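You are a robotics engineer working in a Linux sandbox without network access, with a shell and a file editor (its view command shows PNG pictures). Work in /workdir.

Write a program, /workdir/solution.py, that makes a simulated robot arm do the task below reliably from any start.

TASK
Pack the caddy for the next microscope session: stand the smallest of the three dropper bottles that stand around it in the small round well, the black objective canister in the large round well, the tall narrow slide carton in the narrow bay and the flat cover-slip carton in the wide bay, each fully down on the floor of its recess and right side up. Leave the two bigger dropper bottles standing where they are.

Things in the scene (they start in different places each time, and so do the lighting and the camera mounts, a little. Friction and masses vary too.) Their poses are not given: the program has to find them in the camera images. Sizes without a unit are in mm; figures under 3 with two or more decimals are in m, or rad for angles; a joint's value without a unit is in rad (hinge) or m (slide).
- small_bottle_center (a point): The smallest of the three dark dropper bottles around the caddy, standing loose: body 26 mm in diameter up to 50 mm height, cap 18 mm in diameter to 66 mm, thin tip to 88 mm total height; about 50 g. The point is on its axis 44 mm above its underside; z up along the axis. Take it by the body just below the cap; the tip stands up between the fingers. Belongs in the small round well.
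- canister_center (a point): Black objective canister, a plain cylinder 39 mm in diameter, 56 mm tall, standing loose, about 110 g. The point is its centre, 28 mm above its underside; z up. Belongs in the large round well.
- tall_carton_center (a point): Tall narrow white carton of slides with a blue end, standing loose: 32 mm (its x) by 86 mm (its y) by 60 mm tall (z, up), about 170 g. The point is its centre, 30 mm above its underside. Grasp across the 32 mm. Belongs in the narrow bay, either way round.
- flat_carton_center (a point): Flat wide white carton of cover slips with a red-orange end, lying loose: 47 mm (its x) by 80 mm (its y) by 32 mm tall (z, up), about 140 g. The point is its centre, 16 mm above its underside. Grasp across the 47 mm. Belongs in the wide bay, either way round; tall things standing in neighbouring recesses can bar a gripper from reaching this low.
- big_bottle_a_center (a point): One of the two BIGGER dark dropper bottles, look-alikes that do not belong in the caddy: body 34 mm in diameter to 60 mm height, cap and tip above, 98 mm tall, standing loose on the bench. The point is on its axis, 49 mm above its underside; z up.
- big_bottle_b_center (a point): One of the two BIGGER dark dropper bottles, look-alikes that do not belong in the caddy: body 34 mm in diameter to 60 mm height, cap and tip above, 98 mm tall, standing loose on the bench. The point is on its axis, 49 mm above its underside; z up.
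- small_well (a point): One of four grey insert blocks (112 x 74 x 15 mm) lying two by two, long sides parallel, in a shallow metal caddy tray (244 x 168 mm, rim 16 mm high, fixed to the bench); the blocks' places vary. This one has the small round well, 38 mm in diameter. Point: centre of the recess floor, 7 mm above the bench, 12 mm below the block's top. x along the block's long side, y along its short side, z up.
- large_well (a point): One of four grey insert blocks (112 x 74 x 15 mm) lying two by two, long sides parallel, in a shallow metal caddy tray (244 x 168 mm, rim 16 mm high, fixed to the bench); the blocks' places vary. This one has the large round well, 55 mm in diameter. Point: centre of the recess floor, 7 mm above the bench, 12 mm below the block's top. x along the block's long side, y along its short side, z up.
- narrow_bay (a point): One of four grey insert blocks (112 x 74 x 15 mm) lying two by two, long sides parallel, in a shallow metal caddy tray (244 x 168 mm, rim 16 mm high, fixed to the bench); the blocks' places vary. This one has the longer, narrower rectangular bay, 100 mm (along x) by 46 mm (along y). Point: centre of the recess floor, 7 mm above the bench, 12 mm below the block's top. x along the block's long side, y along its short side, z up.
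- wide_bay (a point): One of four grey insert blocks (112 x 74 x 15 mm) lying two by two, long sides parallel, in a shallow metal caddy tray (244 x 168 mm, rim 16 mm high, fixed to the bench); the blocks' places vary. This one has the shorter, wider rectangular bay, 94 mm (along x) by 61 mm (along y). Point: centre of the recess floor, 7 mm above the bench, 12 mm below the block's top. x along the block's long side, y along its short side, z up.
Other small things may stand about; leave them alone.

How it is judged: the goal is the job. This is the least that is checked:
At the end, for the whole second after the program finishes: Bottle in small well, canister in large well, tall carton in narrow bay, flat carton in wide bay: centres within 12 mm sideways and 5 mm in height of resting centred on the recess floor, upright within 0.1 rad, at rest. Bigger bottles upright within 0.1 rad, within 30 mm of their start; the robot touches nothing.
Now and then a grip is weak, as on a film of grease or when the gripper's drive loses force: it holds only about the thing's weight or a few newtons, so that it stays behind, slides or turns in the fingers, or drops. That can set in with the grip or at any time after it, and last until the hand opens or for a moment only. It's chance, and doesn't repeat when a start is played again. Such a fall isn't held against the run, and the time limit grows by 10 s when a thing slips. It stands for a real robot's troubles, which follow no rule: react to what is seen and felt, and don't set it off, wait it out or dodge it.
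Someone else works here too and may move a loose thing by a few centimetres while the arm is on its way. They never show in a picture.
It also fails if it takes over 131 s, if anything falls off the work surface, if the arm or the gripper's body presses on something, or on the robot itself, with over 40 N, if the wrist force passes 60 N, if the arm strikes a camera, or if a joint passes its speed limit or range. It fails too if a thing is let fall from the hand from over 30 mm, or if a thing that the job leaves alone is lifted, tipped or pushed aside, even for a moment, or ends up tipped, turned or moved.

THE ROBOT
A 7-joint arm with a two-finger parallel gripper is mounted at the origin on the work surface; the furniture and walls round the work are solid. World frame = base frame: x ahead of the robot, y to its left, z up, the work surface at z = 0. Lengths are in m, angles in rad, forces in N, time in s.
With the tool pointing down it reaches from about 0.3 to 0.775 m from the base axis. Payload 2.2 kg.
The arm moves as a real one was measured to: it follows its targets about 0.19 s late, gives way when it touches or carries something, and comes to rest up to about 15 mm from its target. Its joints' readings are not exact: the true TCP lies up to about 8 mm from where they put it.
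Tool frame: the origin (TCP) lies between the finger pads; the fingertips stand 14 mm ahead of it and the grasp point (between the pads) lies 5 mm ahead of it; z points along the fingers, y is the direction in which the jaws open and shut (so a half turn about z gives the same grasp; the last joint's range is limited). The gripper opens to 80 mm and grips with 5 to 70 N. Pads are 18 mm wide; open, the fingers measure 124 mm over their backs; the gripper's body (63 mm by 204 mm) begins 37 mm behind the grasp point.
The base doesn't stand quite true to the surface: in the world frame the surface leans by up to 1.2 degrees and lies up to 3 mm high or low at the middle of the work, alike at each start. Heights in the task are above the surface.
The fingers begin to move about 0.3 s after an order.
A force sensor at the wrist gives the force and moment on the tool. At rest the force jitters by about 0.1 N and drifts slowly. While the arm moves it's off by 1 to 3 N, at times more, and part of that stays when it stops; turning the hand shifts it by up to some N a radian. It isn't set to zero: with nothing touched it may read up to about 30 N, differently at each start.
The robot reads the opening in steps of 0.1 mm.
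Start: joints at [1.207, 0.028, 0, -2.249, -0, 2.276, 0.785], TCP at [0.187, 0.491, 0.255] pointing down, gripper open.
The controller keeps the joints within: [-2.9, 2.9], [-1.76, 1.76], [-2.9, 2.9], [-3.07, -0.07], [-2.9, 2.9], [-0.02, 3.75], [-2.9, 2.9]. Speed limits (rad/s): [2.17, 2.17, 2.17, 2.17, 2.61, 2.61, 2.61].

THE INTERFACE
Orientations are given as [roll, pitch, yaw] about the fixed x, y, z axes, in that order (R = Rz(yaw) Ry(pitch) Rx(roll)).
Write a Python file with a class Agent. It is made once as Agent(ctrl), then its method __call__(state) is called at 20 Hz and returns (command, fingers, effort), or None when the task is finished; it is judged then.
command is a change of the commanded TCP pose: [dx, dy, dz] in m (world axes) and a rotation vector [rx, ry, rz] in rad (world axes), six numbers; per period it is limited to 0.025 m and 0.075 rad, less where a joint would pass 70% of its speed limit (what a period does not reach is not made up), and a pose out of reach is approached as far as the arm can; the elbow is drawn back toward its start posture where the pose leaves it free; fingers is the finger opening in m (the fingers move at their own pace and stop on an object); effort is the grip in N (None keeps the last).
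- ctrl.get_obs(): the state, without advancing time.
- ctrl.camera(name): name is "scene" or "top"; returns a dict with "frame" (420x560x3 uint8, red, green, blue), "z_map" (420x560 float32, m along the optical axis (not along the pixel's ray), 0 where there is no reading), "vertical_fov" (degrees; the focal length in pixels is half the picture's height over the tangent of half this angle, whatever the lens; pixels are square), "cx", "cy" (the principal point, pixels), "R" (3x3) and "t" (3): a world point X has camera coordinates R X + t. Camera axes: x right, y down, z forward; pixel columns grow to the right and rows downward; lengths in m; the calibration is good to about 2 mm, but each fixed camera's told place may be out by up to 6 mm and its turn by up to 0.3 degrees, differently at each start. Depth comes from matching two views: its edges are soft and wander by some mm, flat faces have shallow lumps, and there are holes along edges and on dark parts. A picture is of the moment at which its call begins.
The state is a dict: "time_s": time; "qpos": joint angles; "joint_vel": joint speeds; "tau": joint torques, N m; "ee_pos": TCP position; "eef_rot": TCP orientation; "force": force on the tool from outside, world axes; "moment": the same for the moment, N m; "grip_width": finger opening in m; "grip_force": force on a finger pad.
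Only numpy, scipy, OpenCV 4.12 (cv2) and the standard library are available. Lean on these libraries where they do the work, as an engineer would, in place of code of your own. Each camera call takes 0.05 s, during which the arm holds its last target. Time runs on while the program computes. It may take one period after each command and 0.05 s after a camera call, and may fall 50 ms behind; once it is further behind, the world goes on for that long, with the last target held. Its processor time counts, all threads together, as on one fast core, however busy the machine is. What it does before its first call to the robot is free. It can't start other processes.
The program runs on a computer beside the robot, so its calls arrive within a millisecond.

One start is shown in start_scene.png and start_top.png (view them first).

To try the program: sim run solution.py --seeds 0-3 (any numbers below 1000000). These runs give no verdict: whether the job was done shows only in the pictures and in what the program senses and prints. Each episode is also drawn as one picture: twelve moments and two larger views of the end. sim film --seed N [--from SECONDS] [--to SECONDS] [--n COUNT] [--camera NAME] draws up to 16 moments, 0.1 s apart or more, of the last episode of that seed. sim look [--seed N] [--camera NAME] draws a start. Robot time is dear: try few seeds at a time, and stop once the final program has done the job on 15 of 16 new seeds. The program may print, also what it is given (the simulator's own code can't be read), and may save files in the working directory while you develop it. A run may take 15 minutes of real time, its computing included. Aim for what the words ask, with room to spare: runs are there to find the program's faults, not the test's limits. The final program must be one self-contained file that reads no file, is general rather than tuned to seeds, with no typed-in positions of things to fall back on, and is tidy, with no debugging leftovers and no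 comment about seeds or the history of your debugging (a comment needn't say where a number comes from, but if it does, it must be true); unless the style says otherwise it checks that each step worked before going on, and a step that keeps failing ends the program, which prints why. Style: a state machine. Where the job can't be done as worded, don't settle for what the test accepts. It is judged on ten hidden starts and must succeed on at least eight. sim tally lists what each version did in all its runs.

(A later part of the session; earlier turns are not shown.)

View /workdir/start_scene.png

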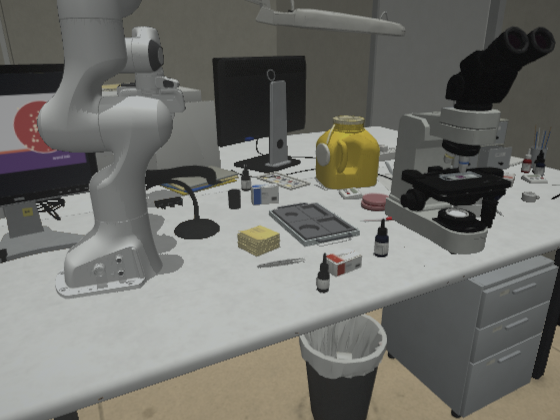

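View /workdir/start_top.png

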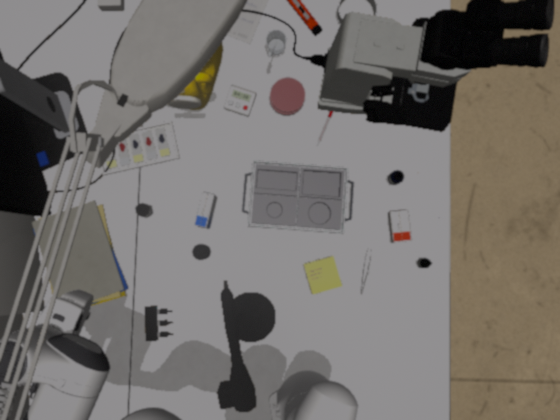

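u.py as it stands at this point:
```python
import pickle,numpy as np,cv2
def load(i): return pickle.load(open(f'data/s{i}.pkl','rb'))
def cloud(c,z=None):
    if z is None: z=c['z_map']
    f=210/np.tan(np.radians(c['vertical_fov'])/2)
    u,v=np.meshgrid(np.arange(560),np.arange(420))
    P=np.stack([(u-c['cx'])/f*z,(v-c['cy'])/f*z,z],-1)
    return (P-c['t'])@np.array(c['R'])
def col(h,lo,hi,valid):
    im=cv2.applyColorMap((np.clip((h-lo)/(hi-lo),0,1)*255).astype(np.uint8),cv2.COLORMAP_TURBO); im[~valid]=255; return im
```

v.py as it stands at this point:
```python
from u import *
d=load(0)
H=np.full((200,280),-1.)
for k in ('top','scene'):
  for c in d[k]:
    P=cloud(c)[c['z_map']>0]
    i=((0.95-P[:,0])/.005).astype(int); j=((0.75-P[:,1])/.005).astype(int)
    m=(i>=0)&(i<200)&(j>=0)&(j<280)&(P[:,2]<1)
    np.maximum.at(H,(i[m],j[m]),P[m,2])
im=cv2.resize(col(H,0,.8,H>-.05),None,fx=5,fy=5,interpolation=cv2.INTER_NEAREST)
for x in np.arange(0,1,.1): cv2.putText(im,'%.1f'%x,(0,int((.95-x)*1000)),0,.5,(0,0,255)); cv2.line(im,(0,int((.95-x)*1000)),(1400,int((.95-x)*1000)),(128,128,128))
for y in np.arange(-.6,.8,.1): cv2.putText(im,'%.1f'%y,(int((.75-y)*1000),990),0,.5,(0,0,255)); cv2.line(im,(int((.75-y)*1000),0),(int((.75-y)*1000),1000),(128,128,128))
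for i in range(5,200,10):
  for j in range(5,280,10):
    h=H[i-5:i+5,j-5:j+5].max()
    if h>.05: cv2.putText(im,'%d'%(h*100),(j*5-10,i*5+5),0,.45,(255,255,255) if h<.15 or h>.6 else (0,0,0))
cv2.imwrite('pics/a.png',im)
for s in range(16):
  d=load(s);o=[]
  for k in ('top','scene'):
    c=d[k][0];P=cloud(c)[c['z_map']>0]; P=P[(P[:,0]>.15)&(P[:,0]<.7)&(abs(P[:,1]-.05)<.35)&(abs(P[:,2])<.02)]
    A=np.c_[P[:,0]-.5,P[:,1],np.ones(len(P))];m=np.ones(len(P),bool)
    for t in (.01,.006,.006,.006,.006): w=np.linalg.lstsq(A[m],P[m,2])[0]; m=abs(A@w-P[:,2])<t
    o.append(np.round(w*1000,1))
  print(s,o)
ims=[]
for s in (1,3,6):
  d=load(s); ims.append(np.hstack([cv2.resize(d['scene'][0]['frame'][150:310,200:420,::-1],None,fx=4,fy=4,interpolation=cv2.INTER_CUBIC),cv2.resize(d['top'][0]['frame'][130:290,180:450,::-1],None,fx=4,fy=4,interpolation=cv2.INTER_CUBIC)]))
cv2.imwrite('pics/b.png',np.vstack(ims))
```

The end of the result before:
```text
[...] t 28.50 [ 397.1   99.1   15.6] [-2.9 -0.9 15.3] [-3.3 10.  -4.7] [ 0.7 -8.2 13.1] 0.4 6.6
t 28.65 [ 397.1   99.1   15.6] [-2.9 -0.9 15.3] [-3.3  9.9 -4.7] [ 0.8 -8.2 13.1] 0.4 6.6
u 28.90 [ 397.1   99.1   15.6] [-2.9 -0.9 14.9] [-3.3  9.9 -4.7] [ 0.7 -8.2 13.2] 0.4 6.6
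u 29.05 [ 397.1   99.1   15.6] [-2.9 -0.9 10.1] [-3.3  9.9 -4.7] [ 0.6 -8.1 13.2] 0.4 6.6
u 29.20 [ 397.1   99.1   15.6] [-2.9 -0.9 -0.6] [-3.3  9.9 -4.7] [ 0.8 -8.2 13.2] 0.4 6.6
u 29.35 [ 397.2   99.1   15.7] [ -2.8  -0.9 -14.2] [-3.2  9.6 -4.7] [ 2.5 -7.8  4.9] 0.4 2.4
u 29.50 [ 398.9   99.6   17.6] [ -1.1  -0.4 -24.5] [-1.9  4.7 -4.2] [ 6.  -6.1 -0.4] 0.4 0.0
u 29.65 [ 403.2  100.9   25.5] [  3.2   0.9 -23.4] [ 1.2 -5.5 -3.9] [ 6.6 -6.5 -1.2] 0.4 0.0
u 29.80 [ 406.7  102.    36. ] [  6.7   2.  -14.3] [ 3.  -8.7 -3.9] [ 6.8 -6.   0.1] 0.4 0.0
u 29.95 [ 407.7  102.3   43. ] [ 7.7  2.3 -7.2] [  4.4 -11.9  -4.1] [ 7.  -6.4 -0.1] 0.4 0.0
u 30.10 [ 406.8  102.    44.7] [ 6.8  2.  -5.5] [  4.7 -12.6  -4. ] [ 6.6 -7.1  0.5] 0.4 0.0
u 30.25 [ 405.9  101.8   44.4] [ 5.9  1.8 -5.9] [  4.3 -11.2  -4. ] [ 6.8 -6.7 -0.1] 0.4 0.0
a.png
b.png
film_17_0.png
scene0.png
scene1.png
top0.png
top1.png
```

```bash
cd /workdir; cat > v.py <<'E'
from u import *
L,P=pickle.load(open('data/exp.pkl','rb'))
r=[]
for k in '1245':
    st,t,s=P[k]
    r.append(np.vstack([cv2.resize(t['frame'][110:330,150:410,::-1],None,fx=1.9,fy=1.9,interpolation=cv2.INTER_CUBIC),cv2.resize(s['frame'][60:280,150:410,::-1],None,fx=1.9,fy=1.9,interpolation=cv2.INTER_CUBIC)]))
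cv2.imwrite('pics/a.png',np.hstack(r))
E
python3 v.py
cat > fk.py <<'E'
import numpy as np
DH=[(0,.333,0),(0,0,-np.pi/2),(0,.316,np.pi/2),(.0825,0,np.pi/2),(-.0825,.384,-np.pi/2),(0,0,np.pi/2),(.088,0,np.pi/2)]
def fk(q):
    T=np.eye(4);O=[];Z=[]
    for (a,d,al),t in zip(DH,q):
        ca,sa,c,s=np.cos(al),np.sin(al),np.cos(t),np.sin(t)
        T=T@np.array([[c,-s,0,a],[s*ca,c*ca,-sa,-d*sa],[s*sa,c*sa,ca,d*ca],[0,0,0,1]])
        O.append(T[:3,3]);Z.append(T[:3,2])
    p=T[:3,3]+T[:3,2]*(.107+.0984)
    O=np.array(O);Z=np.array(Z)
    return p,np.vstack([np.cross(Z,p-O).T,Z.T])
E
cat > id.py <<'E'
from fk import *;import pickle
from scipy.spatial.transform import Rotation as Rot
np.set_printoptions(precision=4,suppress=True,linewidth=200)
L,P=pickle.load(open('data/exp.pkl','rb'))
print(np.abs([fk(l['qpos'])[0]-l['ee_pos'] for l in L]).max(0))
for i,l in enumerate(L):
  if i%6==0 and l['tag'] in ('a','b','c') or (i%8==0 and l['tag'][0] in 'r'):
    p,J=fk(l['qpos']); e=np.r_[L[i-1]['cp']-l['ee_pos'],(Rot.from_euler('xyz',L[i-1]['cr'])*Rot.from_euler('xyz',l['eef_rot']).inv()).as_rotvec()]
    k=[0,1,3,4,5,6]
    print(l['tag'],np.round(np.linalg.solve(J[:,k],e)*1e3,1),np.round(l['joint_vel']*1e3),l['qpos'][2])
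E
python3 id.py
```

View /workdir/pics/a.png

View /workdir/pics/film_17_0.png

```text
[0.     0.     0.0002]
a [ -643.8  -494.4 -1217.      0.1   721.3   563. ] [-1. -0. -0. -0.  1.  1. -0.] 9.855946922479315e-05
a [-7.9 -3.1 -7.4  0.   4.3  9.2] [-5.  0. -1. -1. -1. -0.  0.] 6.735515269937746e-05
a [-32.7 -18.5 -41.8   0.2  27.8  47.5] [-70.  -1. -71. -55.  -1.   0. 125.] -0.010247842806531033
a [-59.6 -38.2 -74.1  -0.4  54.1  81.2] [-166.   -7. -145. -168.   -0.  141.  285.] -0.04273609205782108
a [-78.4 -33.7 -72.1  -1.4  58.7 101. ] [-259.  -16. -196. -200.   -0.  185.  378.] -0.09469187914031149
a [-79.5  -2.2 -40.4   4.3  55.3  98.9] [-300.    0. -194. -145.    0.  163.  388.] -0.1544486379256424
a [-59.9  31.3  -5.1  21.5  47.4  75.7] [-273.  123. -132.   -1.   12.  125.  323.] -0.2048311573392289
a [-29.6  31.9  15.2  25.4  27.5  46.7] [-199.  111.  -35.    8.   53.   89.  189.] -0.23011740972253686
a [-2.9 18.6 12.2 21.  19.1 21.5] [-82.  55.  -0.  40.  12.   9.  75.] -0.23203448815365169
a [ 5.  11.3  6.2 18.2 18.5 11. ] [-65.   2.  73.   3.  -0.   1.  24.] -0.22069392134769614
a [ 3.  10.7  5.7 13.8 18.6 10.3] [-69.   0.  68.   1.   0.  -0.   5.] -0.19903990231019592
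a [ 3.3 10.2  5.4 10.  18.7 12.1] [-63.   1.  61.   0.  -1.  -0.   3.] -0.1797242405201338
b [ 2.5 12.   5.8  6.5 20.1 12.8] [-28.   0.  27.  -0.  -0.   1.   0.] -0.15878369847355073
b [-17.5  79.3  29.7  25.4  57.9 -27.5] [-93. 142.  33.  23.   0. 152.  -0.] -0.14813638224376527
b [-22.2 119.6  60.1  52.3  62.3 -67.8] [-194.  465.   46.  183.   89.  267. -202.] -0.13765808533327853
b [  1.1  37.1  28.2  39.5  20.9 -37.4] [-116.  276.   58.  165.   11.   77.  -63.] -0.12030184859454236
b [  2.8   6.4   5.2  28.4  15.7 -26.2] [-26.   3.  37.  21.   0.  -1.   0.] -0.10589520702814632
b [  1.2   6.    3.3  20.7  15.9 -20.8] [-34.  -0.  31.   1.   1.  -0.   0.] -0.09597757234350894
b [  1.3   5.7   3.2  13.9  16.1 -16. ] [-29.  -0.  28.  -1.  -0.  -1.  -0.] -0.08709251710183591
c [ -5.6   2.8  -1.7   6.9  18.3 -18. ] [-21.  -0.  16.   1.  -0.  -1.  -0.] -0.0785372359292049
c [-52.2 -21.9 -44.2   2.1  37.  -66.4] [-188.   -0.    0.  -22.    0.   10. -187.] -0.07653508735078056
c [-85.9 -49.1 -70.5   1.1  39.6 -99.8] [-410.  -37.  -54. -135.   -0.   84. -462.] -0.08059345119736001
c [-64.7 -37.  -46.6  14.1  29.  -89.4] [-410.  -56.  -50.  -73.    1.   19. -462.] -0.0991994477078059
c [-13.8 -24.9 -30.8  20.6  24.1 -42.3] [-183.   -6.    0.   -4.   -0.    1. -188.] -0.10491157435465702
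c [  3.3 -24.5 -30.4  21.   23.7 -24.1] [-0. -0. 14. -1. -1. -0. -1.] -0.10441694834003172
c [ -0.8 -24.7 -30.4  15.8  23.6 -20.4] [-29.   1.  28.   0.  -1.   1.   0.] -0.09715122943000967
c [ -0.4 -25.  -30.5   9.8  23.4 -16.2] [-30.   1.  28.   1.   1.   1.   0.] -0.08859721543982994
r01 [  0.4 -22.7 -21.2  -9.   16.5  15. ] [-28.  -3.  18.  -0. -37.  -0.  25.] -0.0968655809610596
r01 [ -0.4 -16.4  -9.6  -9.2  10.6  15. ] [-38.  -4.  22.   0. -43.  -1.  25.] -0.08805589304482002
r01 [ -0.8 -10.8  -2.   -9.8   4.6  15.4] [-35.  -0.  20.  17. -37.  -0.  22.] -0.07944596903864333
r01 [ -1.1  -5.4   2.8 -10.5  -1.4  16. ] [-31.  -1.  19.  17. -33.  -1.  19.] -0.07170158719815596
r01 [  0.1  -4.2   0.6 -10.1  -2.7  16.8] [-24.   0.  17.   2. -28.  -2.  20.] -0.06462737544476534
r0-1 [ 1.2 -7.3 -5.7 -9.4  0.9 17.1] [-19.   1.  16.  -1. -24.   0.  20.] -0.05804223357176162
r0-1 [  1.7 -13.1 -18.   -9.    7.7  16.8] [-13.   0.  14.  -1. -21.  -0.  20.] -0.05192894919165771
r0-1 [  2.1 -18.8 -25.   -8.3  14.4  16.3] [-10.  -0.  12. -18. -18.  -0.  19.] -0.04669073063435189
r0-1 [  2.4 -24.5 -30.3  -7.4  21.1  15.6] [ -8.   1.  10. -16. -16.  -1.  18.] -0.04210911904568489
r0-1 [  1.  -25.7 -27.4  -7.8  20.1  14.8] [-11.  -2.   8.  -3. -15.   1.  12.] -0.03816254067465304
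r11 [  5.3 -24.6 -25.9  -7.4  19.3  18.5] [ -0.   0.   8.   0. -15.   1.  23.] -0.034932854186824326
r11 [  6.2 -23.  -22.9 -11.7  17.8  23.4] [ -0.  -1.  14.   0. -15.  -0.  31.] -0.028803352321164818
r11 [  7.6 -21.2 -19.7 -15.7  16.2  28.2] [  0.  -1.  14.  -0. -14.  -1.  29.] -0.02302988294767834
r11 [  9.  -19.4 -16.5 -20.2  14.5  33.4] [ -0.  -1.  14.  -1. -12.   1.  27.] -0.01728152667463017
r11 [  5.6 -18.8 -15.7 -23.4  14.1  32.6] [-0. -1.  1.  0. -7.  2.  9.] -0.013093289704933569
r1-1 [  0.9 -19.6 -17.3 -21.7  15.   26.5] [-0. -0. -1.  1. -1. -0.  0.] -0.013035875297165721
r1-1 [ -8.2 -21.1 -20.6 -22.2  16.7  17.7] [-6. -0.  1.  1. -1. -0.  0.] -0.01304000987471206
r1-1 [ -8.9 -22.5 -23.8 -19.   18.5   8.6] [-27.  -0.  -0.   1. -10.   0.  -0.] -0.013035108972031102
r1-1 [ -8.7 -24.  -26.9 -15.5  20.1  -0.4] [-24.  -0.  -0.  -0. -10.  -1.   0.] -0.013035070312076942
r1-1 [ -3.9 -24.3 -26.9 -12.2  20.5  -2.8] [-4.  1.  0.  0. -4.  0. -0.] -0.013032155815598061
r21 [ -4.  -30.8 -28.6 -12.3  15.4  -1.8] [ 0. -7.  0. -1. -4.  1. -1.] -0.013036022606649484
r21 [ -4.  -35.  -28.4 -13.2   5.    0. ] [ -1. -31.   0. -14.  -4.   0.   0.] -0.013039029311608013
r21 [ -4.1 -36.4 -26.1 -14.1  -5.7   1.7] [ -1. -30.   0. -14.  -4.  -1.   1.] -0.013042136346154818
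r21 [ -4.2 -38.2 -24.  -15.  -16.5   3.3] [ -1. -30.   0. -13.  -3.   1.   0.] -0.013037226491707186
r21 [ -3.9 -32.  -20.2 -14.4 -19.5   3.6] [-1. -9. -0. -6. -2. -0.  0.] -0.013040606183281477
r2-1 [ -3.3 -24.6 -17.9 -12.5 -14.2   2.7] [-1.  0. -0. -4. -2.  0. -1.] -0.013031026276980384
r2-1 [ -2.3 -11.  -12.7  -9.7  -3.6   0.9] [-1. -1. -0. -5. -1.  0. -0.] -0.01303451438942182
r2-1 [-1.4  2.7 -7.5 -7.   7.  -0.8] [-1.  3.  0. -4. -1. -0.  0.] -0.013030373545632171
r2-1 [-0.9  9.8 -4.2 -5.2 17.7 -1.9] [-2. 23.  1. -1. -1.  0.  0.] -0.012631600547928626
r2-1 [-0.7  6.5 -3.3 -5.  20.3 -1.8] [-1.  4.  1. -0. -1.  1. -0.] -0.012251104671156634
```

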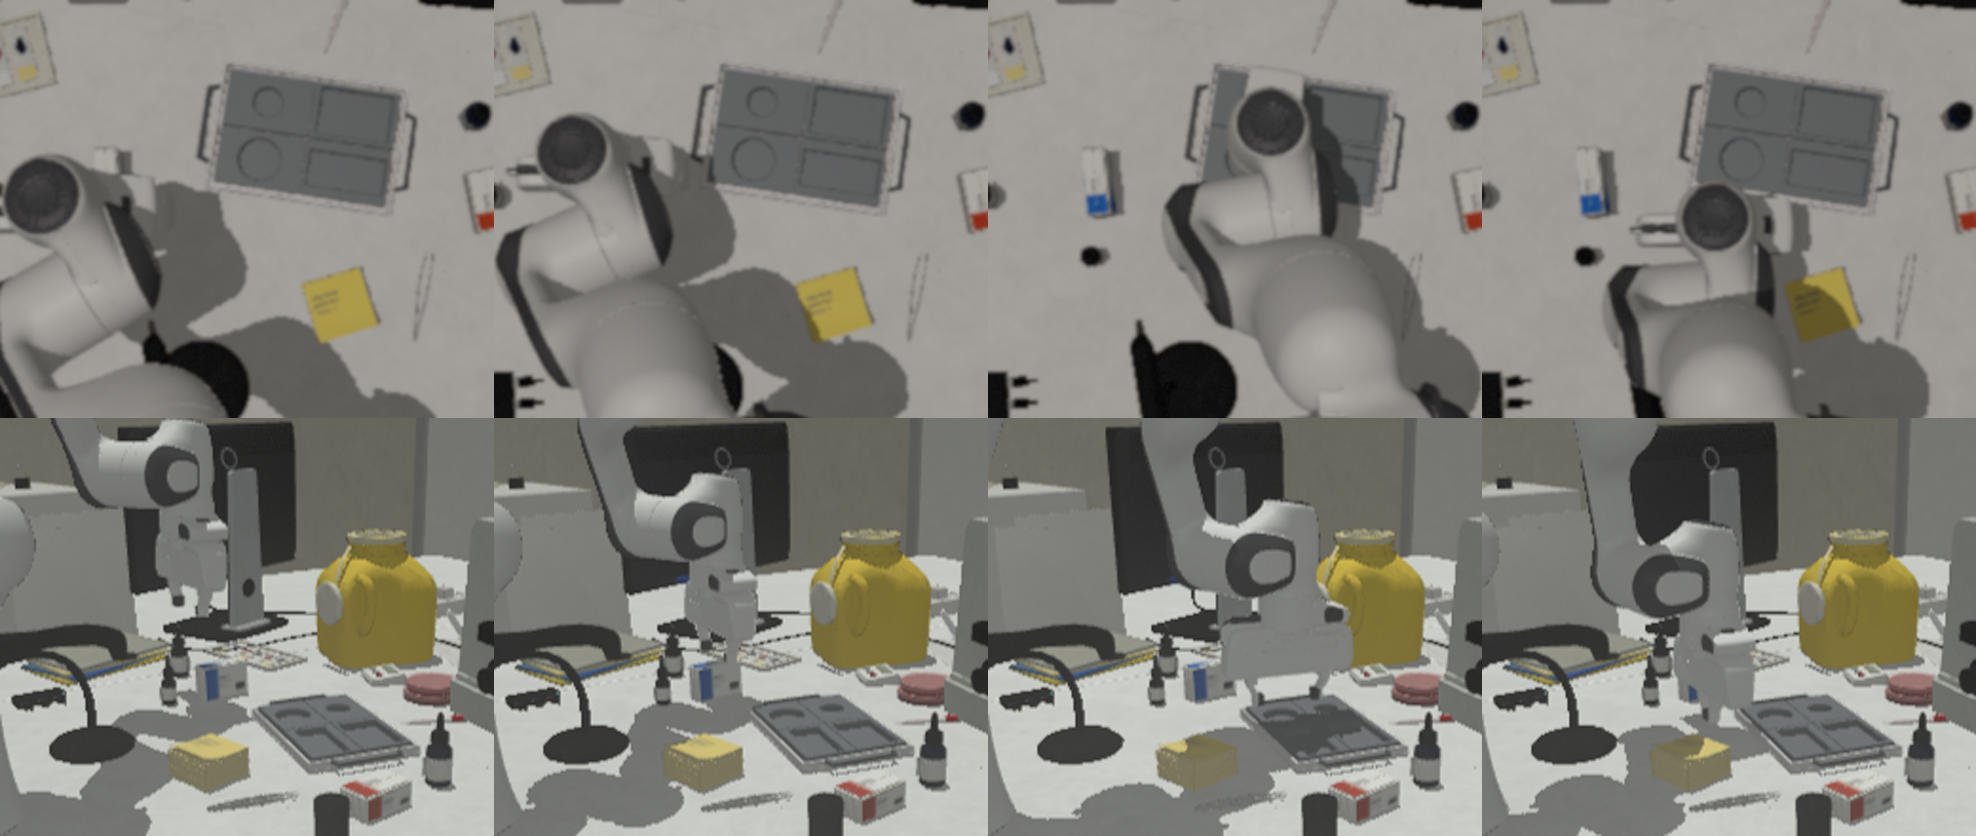

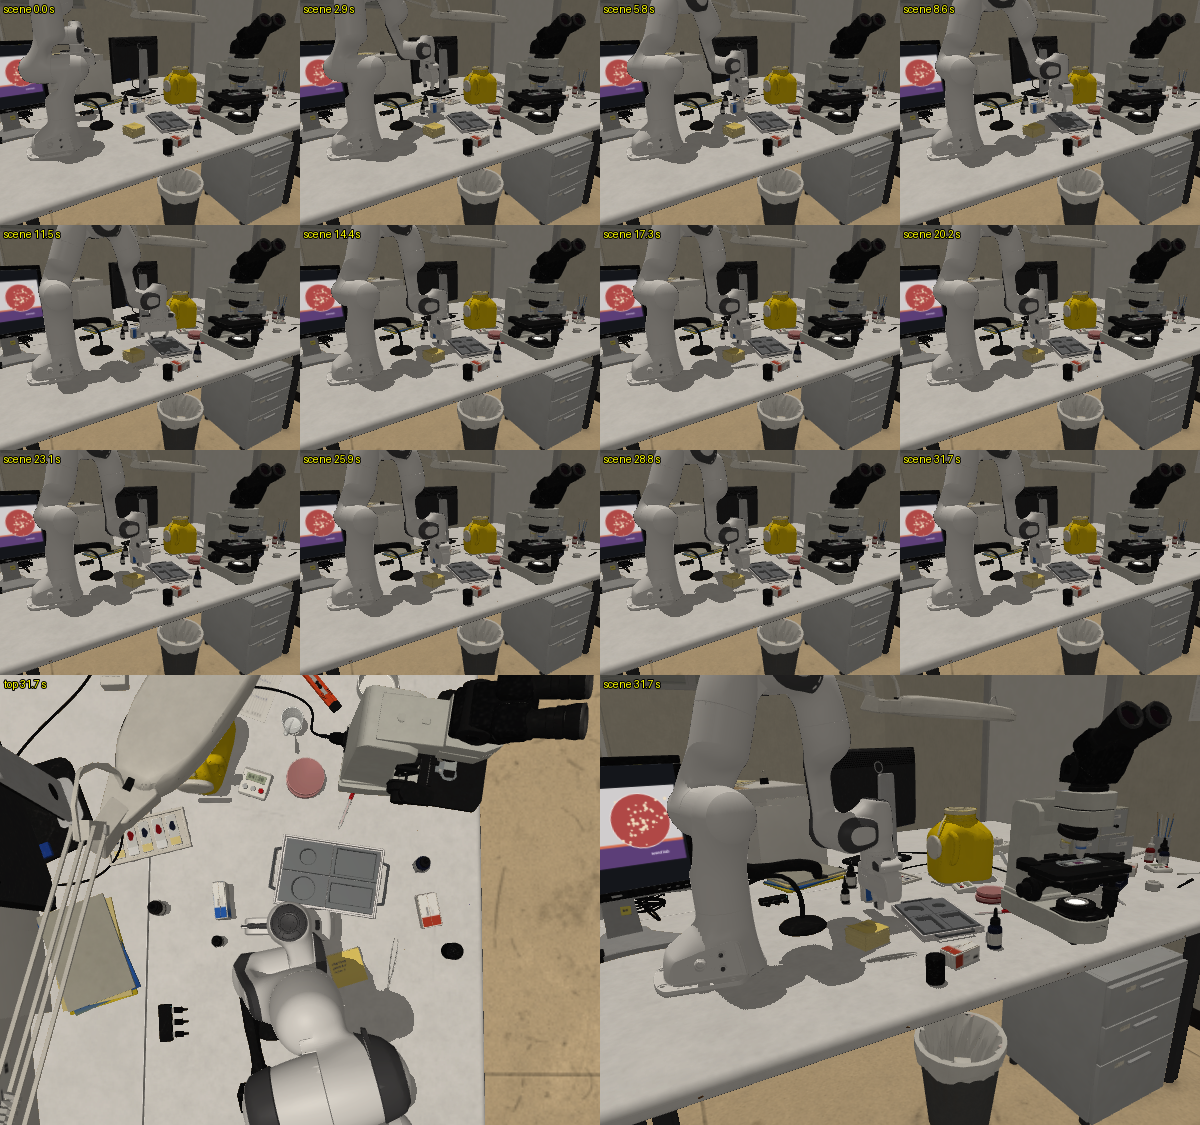

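```bash
cd /workdir; cat > per.py <<'E'
import cv2
import numpy as np
from scipy import ndimage, optimize

def rot2(a):
    c, s = np.cos(a), np.sin(a)
    return np.array([[c, -s], [s, c]])

class View:
    def __init__(self, shots, plane=None):
        c = shots[0]
        self.R, self.t = np.asarray(c["R"], float), np.asarray(c["t"], float)
        self.eye = -self.R.T @ self.t
        self.f = c["frame"].shape[0] / 2 / np.tan(np.radians(c["vertical_fov"]) / 2)
        self.centre = np.array([c["cx"], c["cy"]])
        self.rgb = np.mean([s["frame"] for s in shots], 0, dtype=np.float32)
        self.grey = self.rgb.mean(2)
        z = np.array([s["z_map"] for s in shots])
        self.depth = z.sum(0) / np.maximum((z > 0).sum(0), 1).astype(np.float32)
        v, u = np.indices(self.depth.shape)
        self.rays = np.dstack([(u - c["cx"]) / self.f, (v - c["cy"]) / self.f, np.ones(u.shape)]) @ self.R
        self.xyz = self.eye + self.rays * self.depth[..., None]
        self.plane = self.fit_bench() if plane is None else plane
        self.height = np.where(self.depth > 0, self.xyz[..., 2] - self.bench(self.xyz), np.nan).astype(np.float32)
    def fit_bench(self):
        p = self.xyz[::3, ::3][self.depth[::3, ::3] > 0]
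        r = np.hypot(p[:, 0], p[:, 1])
        p = p[(r > 0.25) & (r < 0.775) & (p[:, 0] > 0.1) & (abs(p[:, 2]) < 0.03)]
        A = np.c_[p[:, :2], np.ones(len(p))]
        keep = np.ones(len(p), bool)
        for tol in (0.01, 0.007, 0.005, 0.005, 0.005, 0.005):
            w = np.linalg.lstsq(A[keep], p[keep, 2])[0]
            keep = abs(A @ w - p[:, 2]) < tol
        return w
    def bench(self, p):
        return p[..., :2] @ self.plane[:2] + self.plane[2]
    def project(self, xy, h):
        z = self.bench(xy) + h
        c = np.concatenate([xy, z[..., None]], -1) @ self.R.T + self.t
        return c[..., :2] / c[..., 2:] * self.f + self.centre
    def sample(self, img, xy, h):
        uv = self.project(xy, h)
        return ndimage.map_coordinates(img, [uv[..., 1], uv[..., 0]], order=1, mode="nearest")
def grid(hx,hy,step):
    x=np.arange(-hx,hx+step/2,step);y=np.arange(-hy,hy+step/2,step)
    return np.stack(np.meshgrid(x,y),-1)
E
cat > v.py <<'E'
from u import *; from per import *
ims=[]
for s in range(16):
    v=View(load(s)['top'])
    G=grid(.25,.4,.004)+[.5,0]
    H=np.clip(np.nan_to_num(v.sample(v.height,G,.015)),0,.03).astype(np.float32)
    best=[]
    T=grid(.16,.16,.004)
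    for a in np.radians(np.arange(0,180,4)):
        L=T@rot2(a); t=((abs(L[...,0])<.122)&(abs(L[...,1])<.084)).astype(np.float32)
        m=((abs(L[...,0])<.142)&(abs(L[...,1])<.104)).astype(np.float32)
        k=t/t.sum()-(m-t)/(m-t).sum()
        r=cv2.filter2D(-abs(H-.015),-1,k); i=np.unravel_index(r.argmax(),r.shape); best.append((r[i],*G[i],a))
    b=max(best); 
    def sc(p):
        o=0
        R=rot2(p[2]/100)
        for n,l,hn,hl in (([1,0],[0,1],p[3]/1e3,.065),([0,1],[1,0],p[4]/1e3,.105)):
          for sg in (1,-1):
            t=np.linspace(-hl,hl,50)[:,None]*l
            f=lambda d:v.sample(v.grey,(t+sg*np.array(n)*(hn+d))@R.T+p[:2]/1e3,.019).mean()
            o+=f(.002)-f(-.002)
        return -o
    r=optimize.minimize(sc,[b[1]*1e3,b[2]*1e3,b[3]*100,114,76],method='Powell')
    print(s,np.round(b,3),np.round(r.x,1),r.fun)
    p=r.x; G=grid(.15,.1,.001)@rot2(p[2]/100).T+p[:2]/1e3
    g=v.sample(v.grey,G,.019); ims.append(np.clip((g-g.mean())/g.std()*45+140,0,255))
ims=[cv2.resize(i,None,fx=1.6,fy=1.6) for i in ims]
cv2.imwrite('pics/a.png',np.vstack([np.hstack(ims[i*4:i*4+4]) for i in range(4)]))
E
python3 v.py
```

View /workdir/pics/a.png

```text
0 [0.008 0.53  0.008 1.396] [527.1  10.2 141.9 112.   74.1] -117.49151
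1 [0.008 0.518 0.044 1.676] [518.3  48.4 170.5 112.3  79. ] -86.10557
2 [0.008 0.506 0.    1.606] [507.1  -0.  160.  116.   78.5] -67.207375
3 [0.008 0.534 0.028 1.536] [528.1  29.2 150.6 115.5  73.6] -66.66992
4 [0.008 0.534 0.02  1.466] [533.4  17.5 143.9 115.1  78.4] -82.88813
5 [0.008 0.514 0.012 1.466] [517.4  14.1 144.8 116.7  78.2] -111.74172
6 [0.008 0.522 0.008 1.536] [518.5   7.5 153.2 115.5  74.2] -52.445107
7 [0.008 0.526 0.036 1.466] [528.8  32.4 149.3 115.1  78. ] -85.7362
8 [0.008 0.538 0.012 1.466] [536.2   8.7 146.4 115.8  74.3] -84.249535
9 [0.008 0.514 0.036 1.676] [511.   33.1 165.9 115.3  74.4] -51.291595
10 [0.008 0.542 0.016 1.606] [543.4  11.5 158.1 114.3  75.3] -37.32289
11 [0.008 0.514 0.044 1.466] [508.   42.9 147.2 111.   73.7] -105.61866
12 [0.007 0.498 0.02  1.396] [497.9  19.7 143.  116.6  79.1] -107.10062
13 [0.008 0.538 0.036 1.466] [539.8  32.2 149.6 115.   77.8] -71.859406
14 [0.008 0.53  0.02  1.676] [533.5  22.9 168.3 111.6  76.8] -79.453674
15 [0.008 0.53  0.04  1.396] [532.6  37.6 142.6 109.3  75.1] -41.236877
[ WARN:0@13.339] global loadsave.cpp:1063 imwrite_ Unsupported depth image for selected encoder is fallbacked to CV_8U.
```

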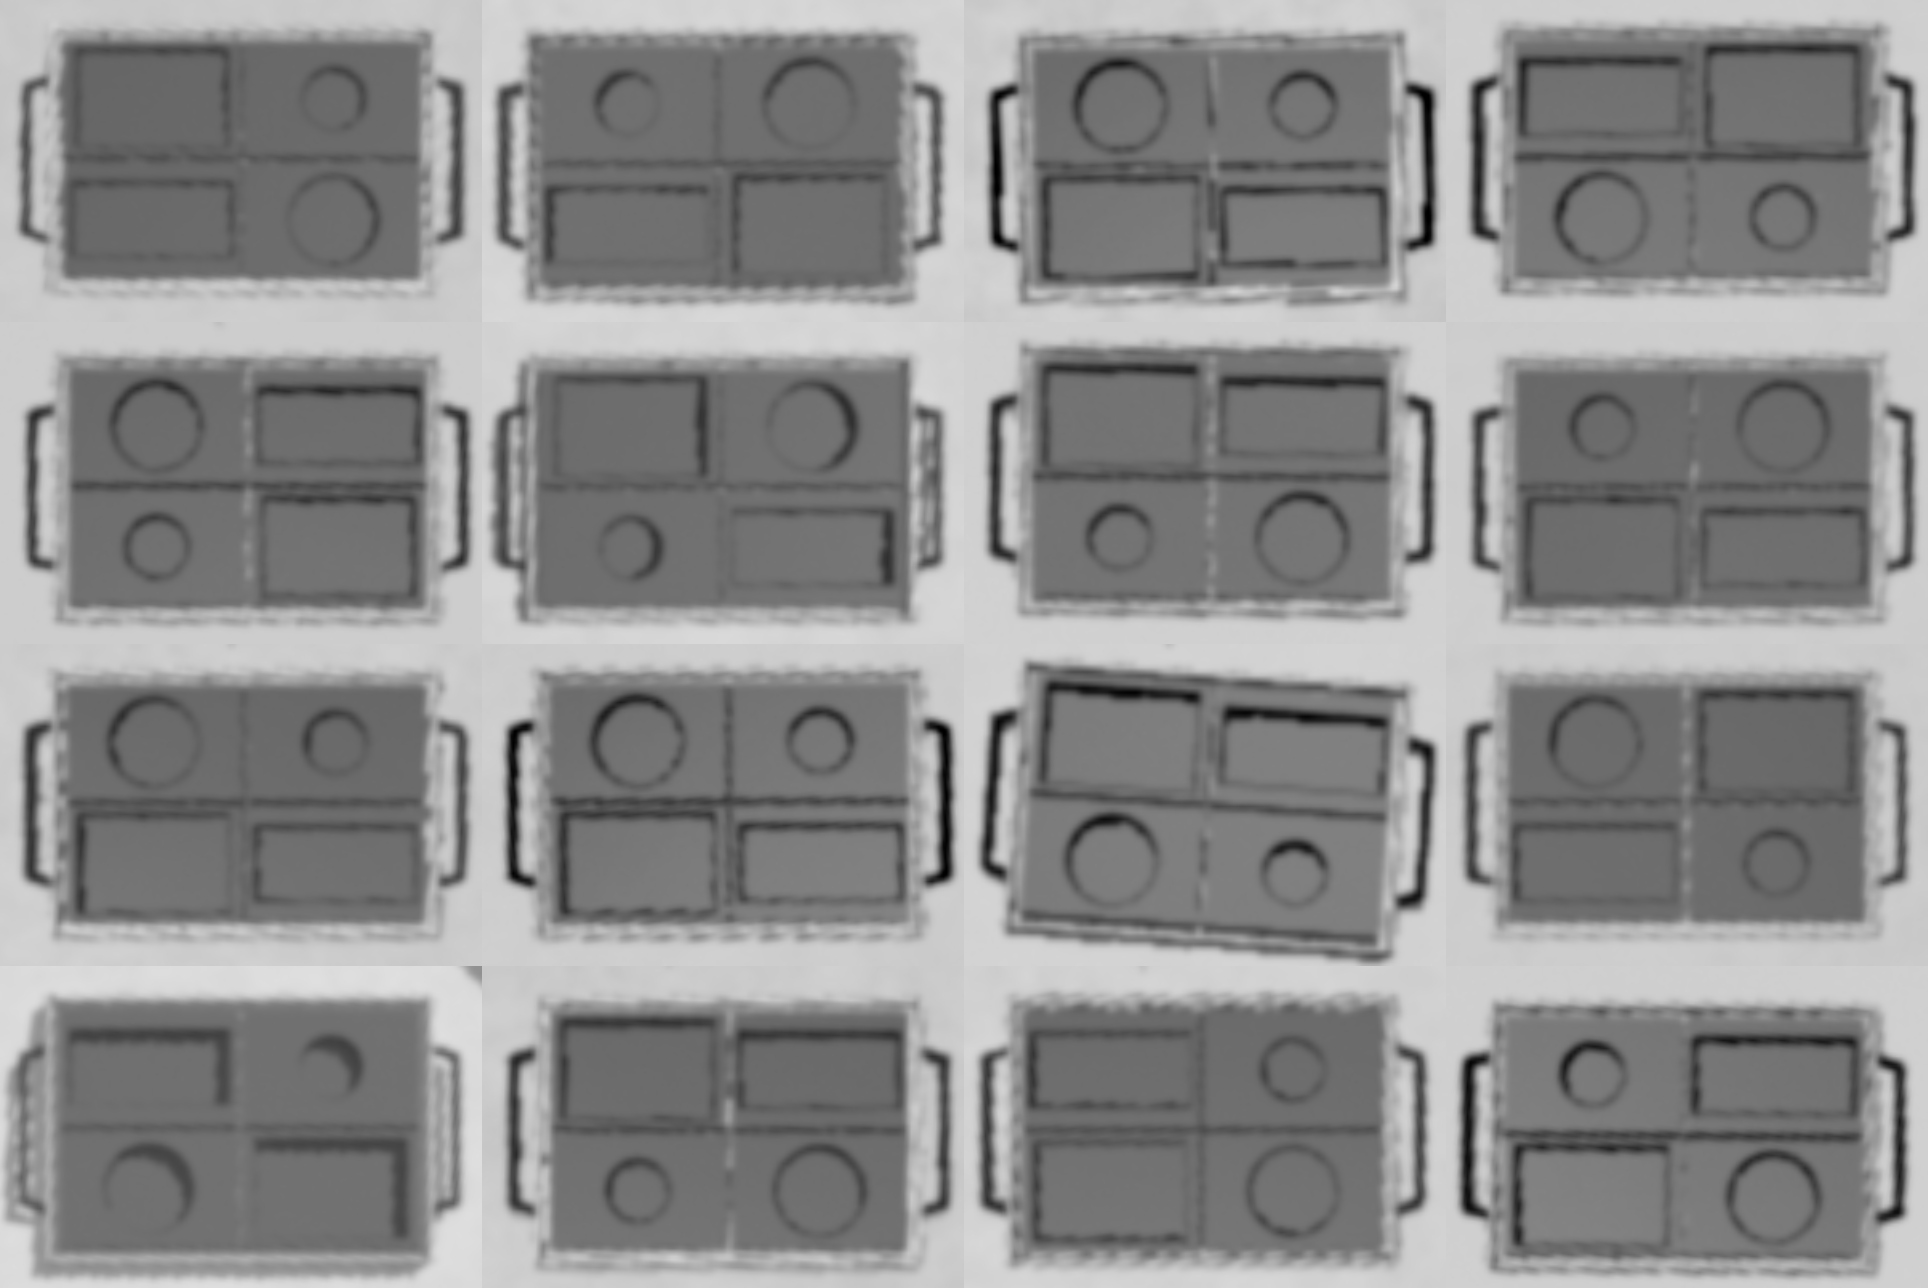

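```bash
cd /workdir; cat >> per.py <<'E'

RECESS={'bottle':(.038,.038,True),'canister':(.055,.055,True),'tall':(.1,.046,False),'flat':(.094,.061,False)}
def outline(l,w,rnd):
    if rnd:
        a=np.linspace(0,2*np.pi,40,endpoint=False); n=np.c_[np.cos(a),np.sin(a)]
        return n*l/2,n
    n=np.repeat([[1,0],[0,1],[-1,0],[0,-1]],12,0); s=np.tile(np.linspace(-.85,.85,12),4)[:,None]
    return (n+s*n[:,::-1])*[l/2,w/2],n
def inside(P,l,w,rnd):
    return np.hypot(P[...,0],P[...,1])<l/2 if rnd else (abs(P[...,0])<l/2)&(abs(P[...,1])<w/2)
SL=np.array([[1,1],[1,-1],[-1,1],[-1,-1]])/2
E
cat > v.py <<'E'
from u import *; from per import *
import itertools,time
ims=[]
for s in range(16):
    v=View(load(s)['top']);t0=time.time()
    G=grid(.25,.4,.004)+[.5,0]
    Hs=np.nan_to_num(v.height)
    H=np.clip(v.sample(Hs,G,.015),0,.03).astype(np.float32)
    best=[]
    T=grid(.176,.176,.004)
    for a in np.radians(np.arange(0,180,4)):
        L=T@rot2(a); t=inside(L,.244,.168,0).astype(np.float32); m=inside(L,.284,.208,0).astype(np.float32)
        k=t/t.sum()-(m-t)/(m-t).sum()
        r=cv2.filter2D(-abs(H-.015),-1,k); i=np.unravel_index(r.argmax(),r.shape); best.append((r[i],*G[i],a))
    b=np.array(max(best)[1:])
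    B=grid(.056,.036,.002)
    C=np.zeros((4,4))
    for i,sl in enumerate(SL):
        h=v.sample(Hs,(B+sl*[.114,.076])@rot2(b[2]).T+b[:2],.015)
        for j,r in enumerate(RECESS.values()):
            C[j,i]=np.var(h+.012*ndimage.gaussian_filter(inside(B,*r).astype(float),1.5))*1e6
    perms=sorted((C[range(4),p].sum(),p) for p in itertools.permutations(range(4)))
    O=[outline(*r) for r in RECESS.values()]
    N=np.vstack([o[1] for o in O]); lg=np.log(v.grey+1)
    def score(p,perm,pitch=(.114,.076)):
        P=np.vstack([o[0]+SL[k]*pitch for o,k in zip(O,perm)]);R=rot2(p[2])
        a,c=v.sample(lg,np.array([P+N*.003,P-N*.001])@R.T+p[:2],.019)
        return np.tanh((a-c)/.08).mean()
    res=[]
    for c,perm in perms[:2]:
        p=optimize.brute(lambda d:-score(b+d,perm),[(-.008,.008),(-.008,.008),(-.08,.08)],Ns=7,finish=None)+b
        r=optimize.minimize(lambda x:-score(x[:3]*[1e-3,1e-3,1e-2],perm,x[3:]/1e3),np.r_[p*[1e3,1e3,1e2],114,76],method='Nelder-Mead',options=dict(initial_simplex=np.r_[p*[1e3,1e3,1e2],114,76]+np.vstack([np.zeros(5),np.eye(5)]),xatol=.05,fatol=1e-3))
        res.append(r)
    print(s,np.round(b,3),np.round([perms[0][0],perms[1][0],res[0].fun,res[1].fun],2),np.round(res[0].x,1),round(time.time()-t0,2))
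    p=res[0].x; G=grid(.15,.1,.001/1.6)@rot2(p[2]/100).T+p[:2]/1e3
    g=v.sample(v.grey,G,.019); im=cv2.cvtColor(np.clip((g-g.mean())/g.std()*45+140,0,255).astype(np.uint8),8)
    for o,k in zip(O,perms[0][1]):
        for q in o[0]+SL[k]*[.114,.076]: cv2.circle(im,tuple(np.round((q+[.15,.1])*1600).astype(int)),1,(0,0,255),-1)
    ims.append(im)
cv2.imwrite('pics/a.png',np.vstack([np.hstack(ims[i*4:i*4+4]) for i in range(4)]))
# zoom on objects
ims=[]
for s in (0,2,5,6,8,12,13,15):
    v=View(load(s)['top']); c=v.rgb
    ims.append(np.hstack([cv2.resize(c[160:280,a:a+90,::-1]*1.5,None,fx=2.7,fy=2.7,interpolation=cv2.INTER_NEAREST) for a in (150,365)]))
cv2.imwrite('pics/b.png',np.clip(np.vstack([np.hstack(ims[i*4:i*4+4]) for i in range(2)]),0,255).astype(np.uint8))
E
python3 v.py
```

View /workdir/pics/a.png

View /workdir/pics/b.png

```text
0 [0.53  0.008 1.396] [32.19 47.01 -0.58 -0.33] [528.1  11.1 142.4 113.2  75.7] 0.66
1 [0.518 0.044 1.676] [30.57 41.62 -0.52 -0.34] [516.   45.7 170.4 113.8  75.1] 0.65
2 [0.506 0.    1.606] [43.92 56.99 -0.56 -0.36] [503.2   4.5 159.7 113.8  75.5] 0.65
3 [0.534 0.028 1.536] [49.98 54.13 -0.64 -0.54] [530.2  32.7 150.1 112.7  75.6] 0.65
4 [0.534 0.02  1.466] [32.23 43.06 -0.67 -0.35] [531.2  22.2 143.9 113.2  75.4] 0.62
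5 [0.514 0.012 1.466] [35.74 46.56 -0.67 -0.38] [514.1  12.5 144.8 113.6  75.7] 0.65
6 [0.522 0.008 1.536] [32.65 39.26 -0.55 -0.36] [521.6  11.5 153.8 113.9  76. ] 0.71
7 [0.526 0.036 1.466] [30.15 45.61 -0.71 -0.33] [525.6  36.7 149.1 112.6  75.3] 0.65
8 [0.538 0.012 1.466] [40.56 51.59 -0.55 -0.34] [537.4  11.5 146.4 113.3  75.3] 0.71
9 [0.514 0.036 1.676] [27.17 41.29 -0.56 -0.32] [512.   37.6 165.5 113.7  75.6] 0.67
10 [0.542 0.016 1.606] [42.62 52.62 -0.59 -0.33] [541.7  13.4 165.4 114.3  76.7] 0.66
11 [0.514 0.044 1.466] [42.07 49.64 -0.61 -0.34] [509.   42.5 147.2 112.9  75.3] 0.66
12 [0.498 0.02  1.396] [37.61 42.69 -0.67 -0.46] [495.9  18.3 142.7 113.5  75.3] 0.7
13 [0.538 0.036 1.466] [37.57 48.74 -0.64 -0.51] [537.3  36.2 149.7 113.   75.5] 0.65
14 [0.53  0.02  1.676] [31.47 44.59 -0.64 -0.36] [531.4  21.  168.2 114.2  75.7] 0.68
15 [0.53  0.04  1.396] [47.79 55.4  -0.61 -0.33] [526.1  36.6 143.7 113.3  75.5] 0.64
```

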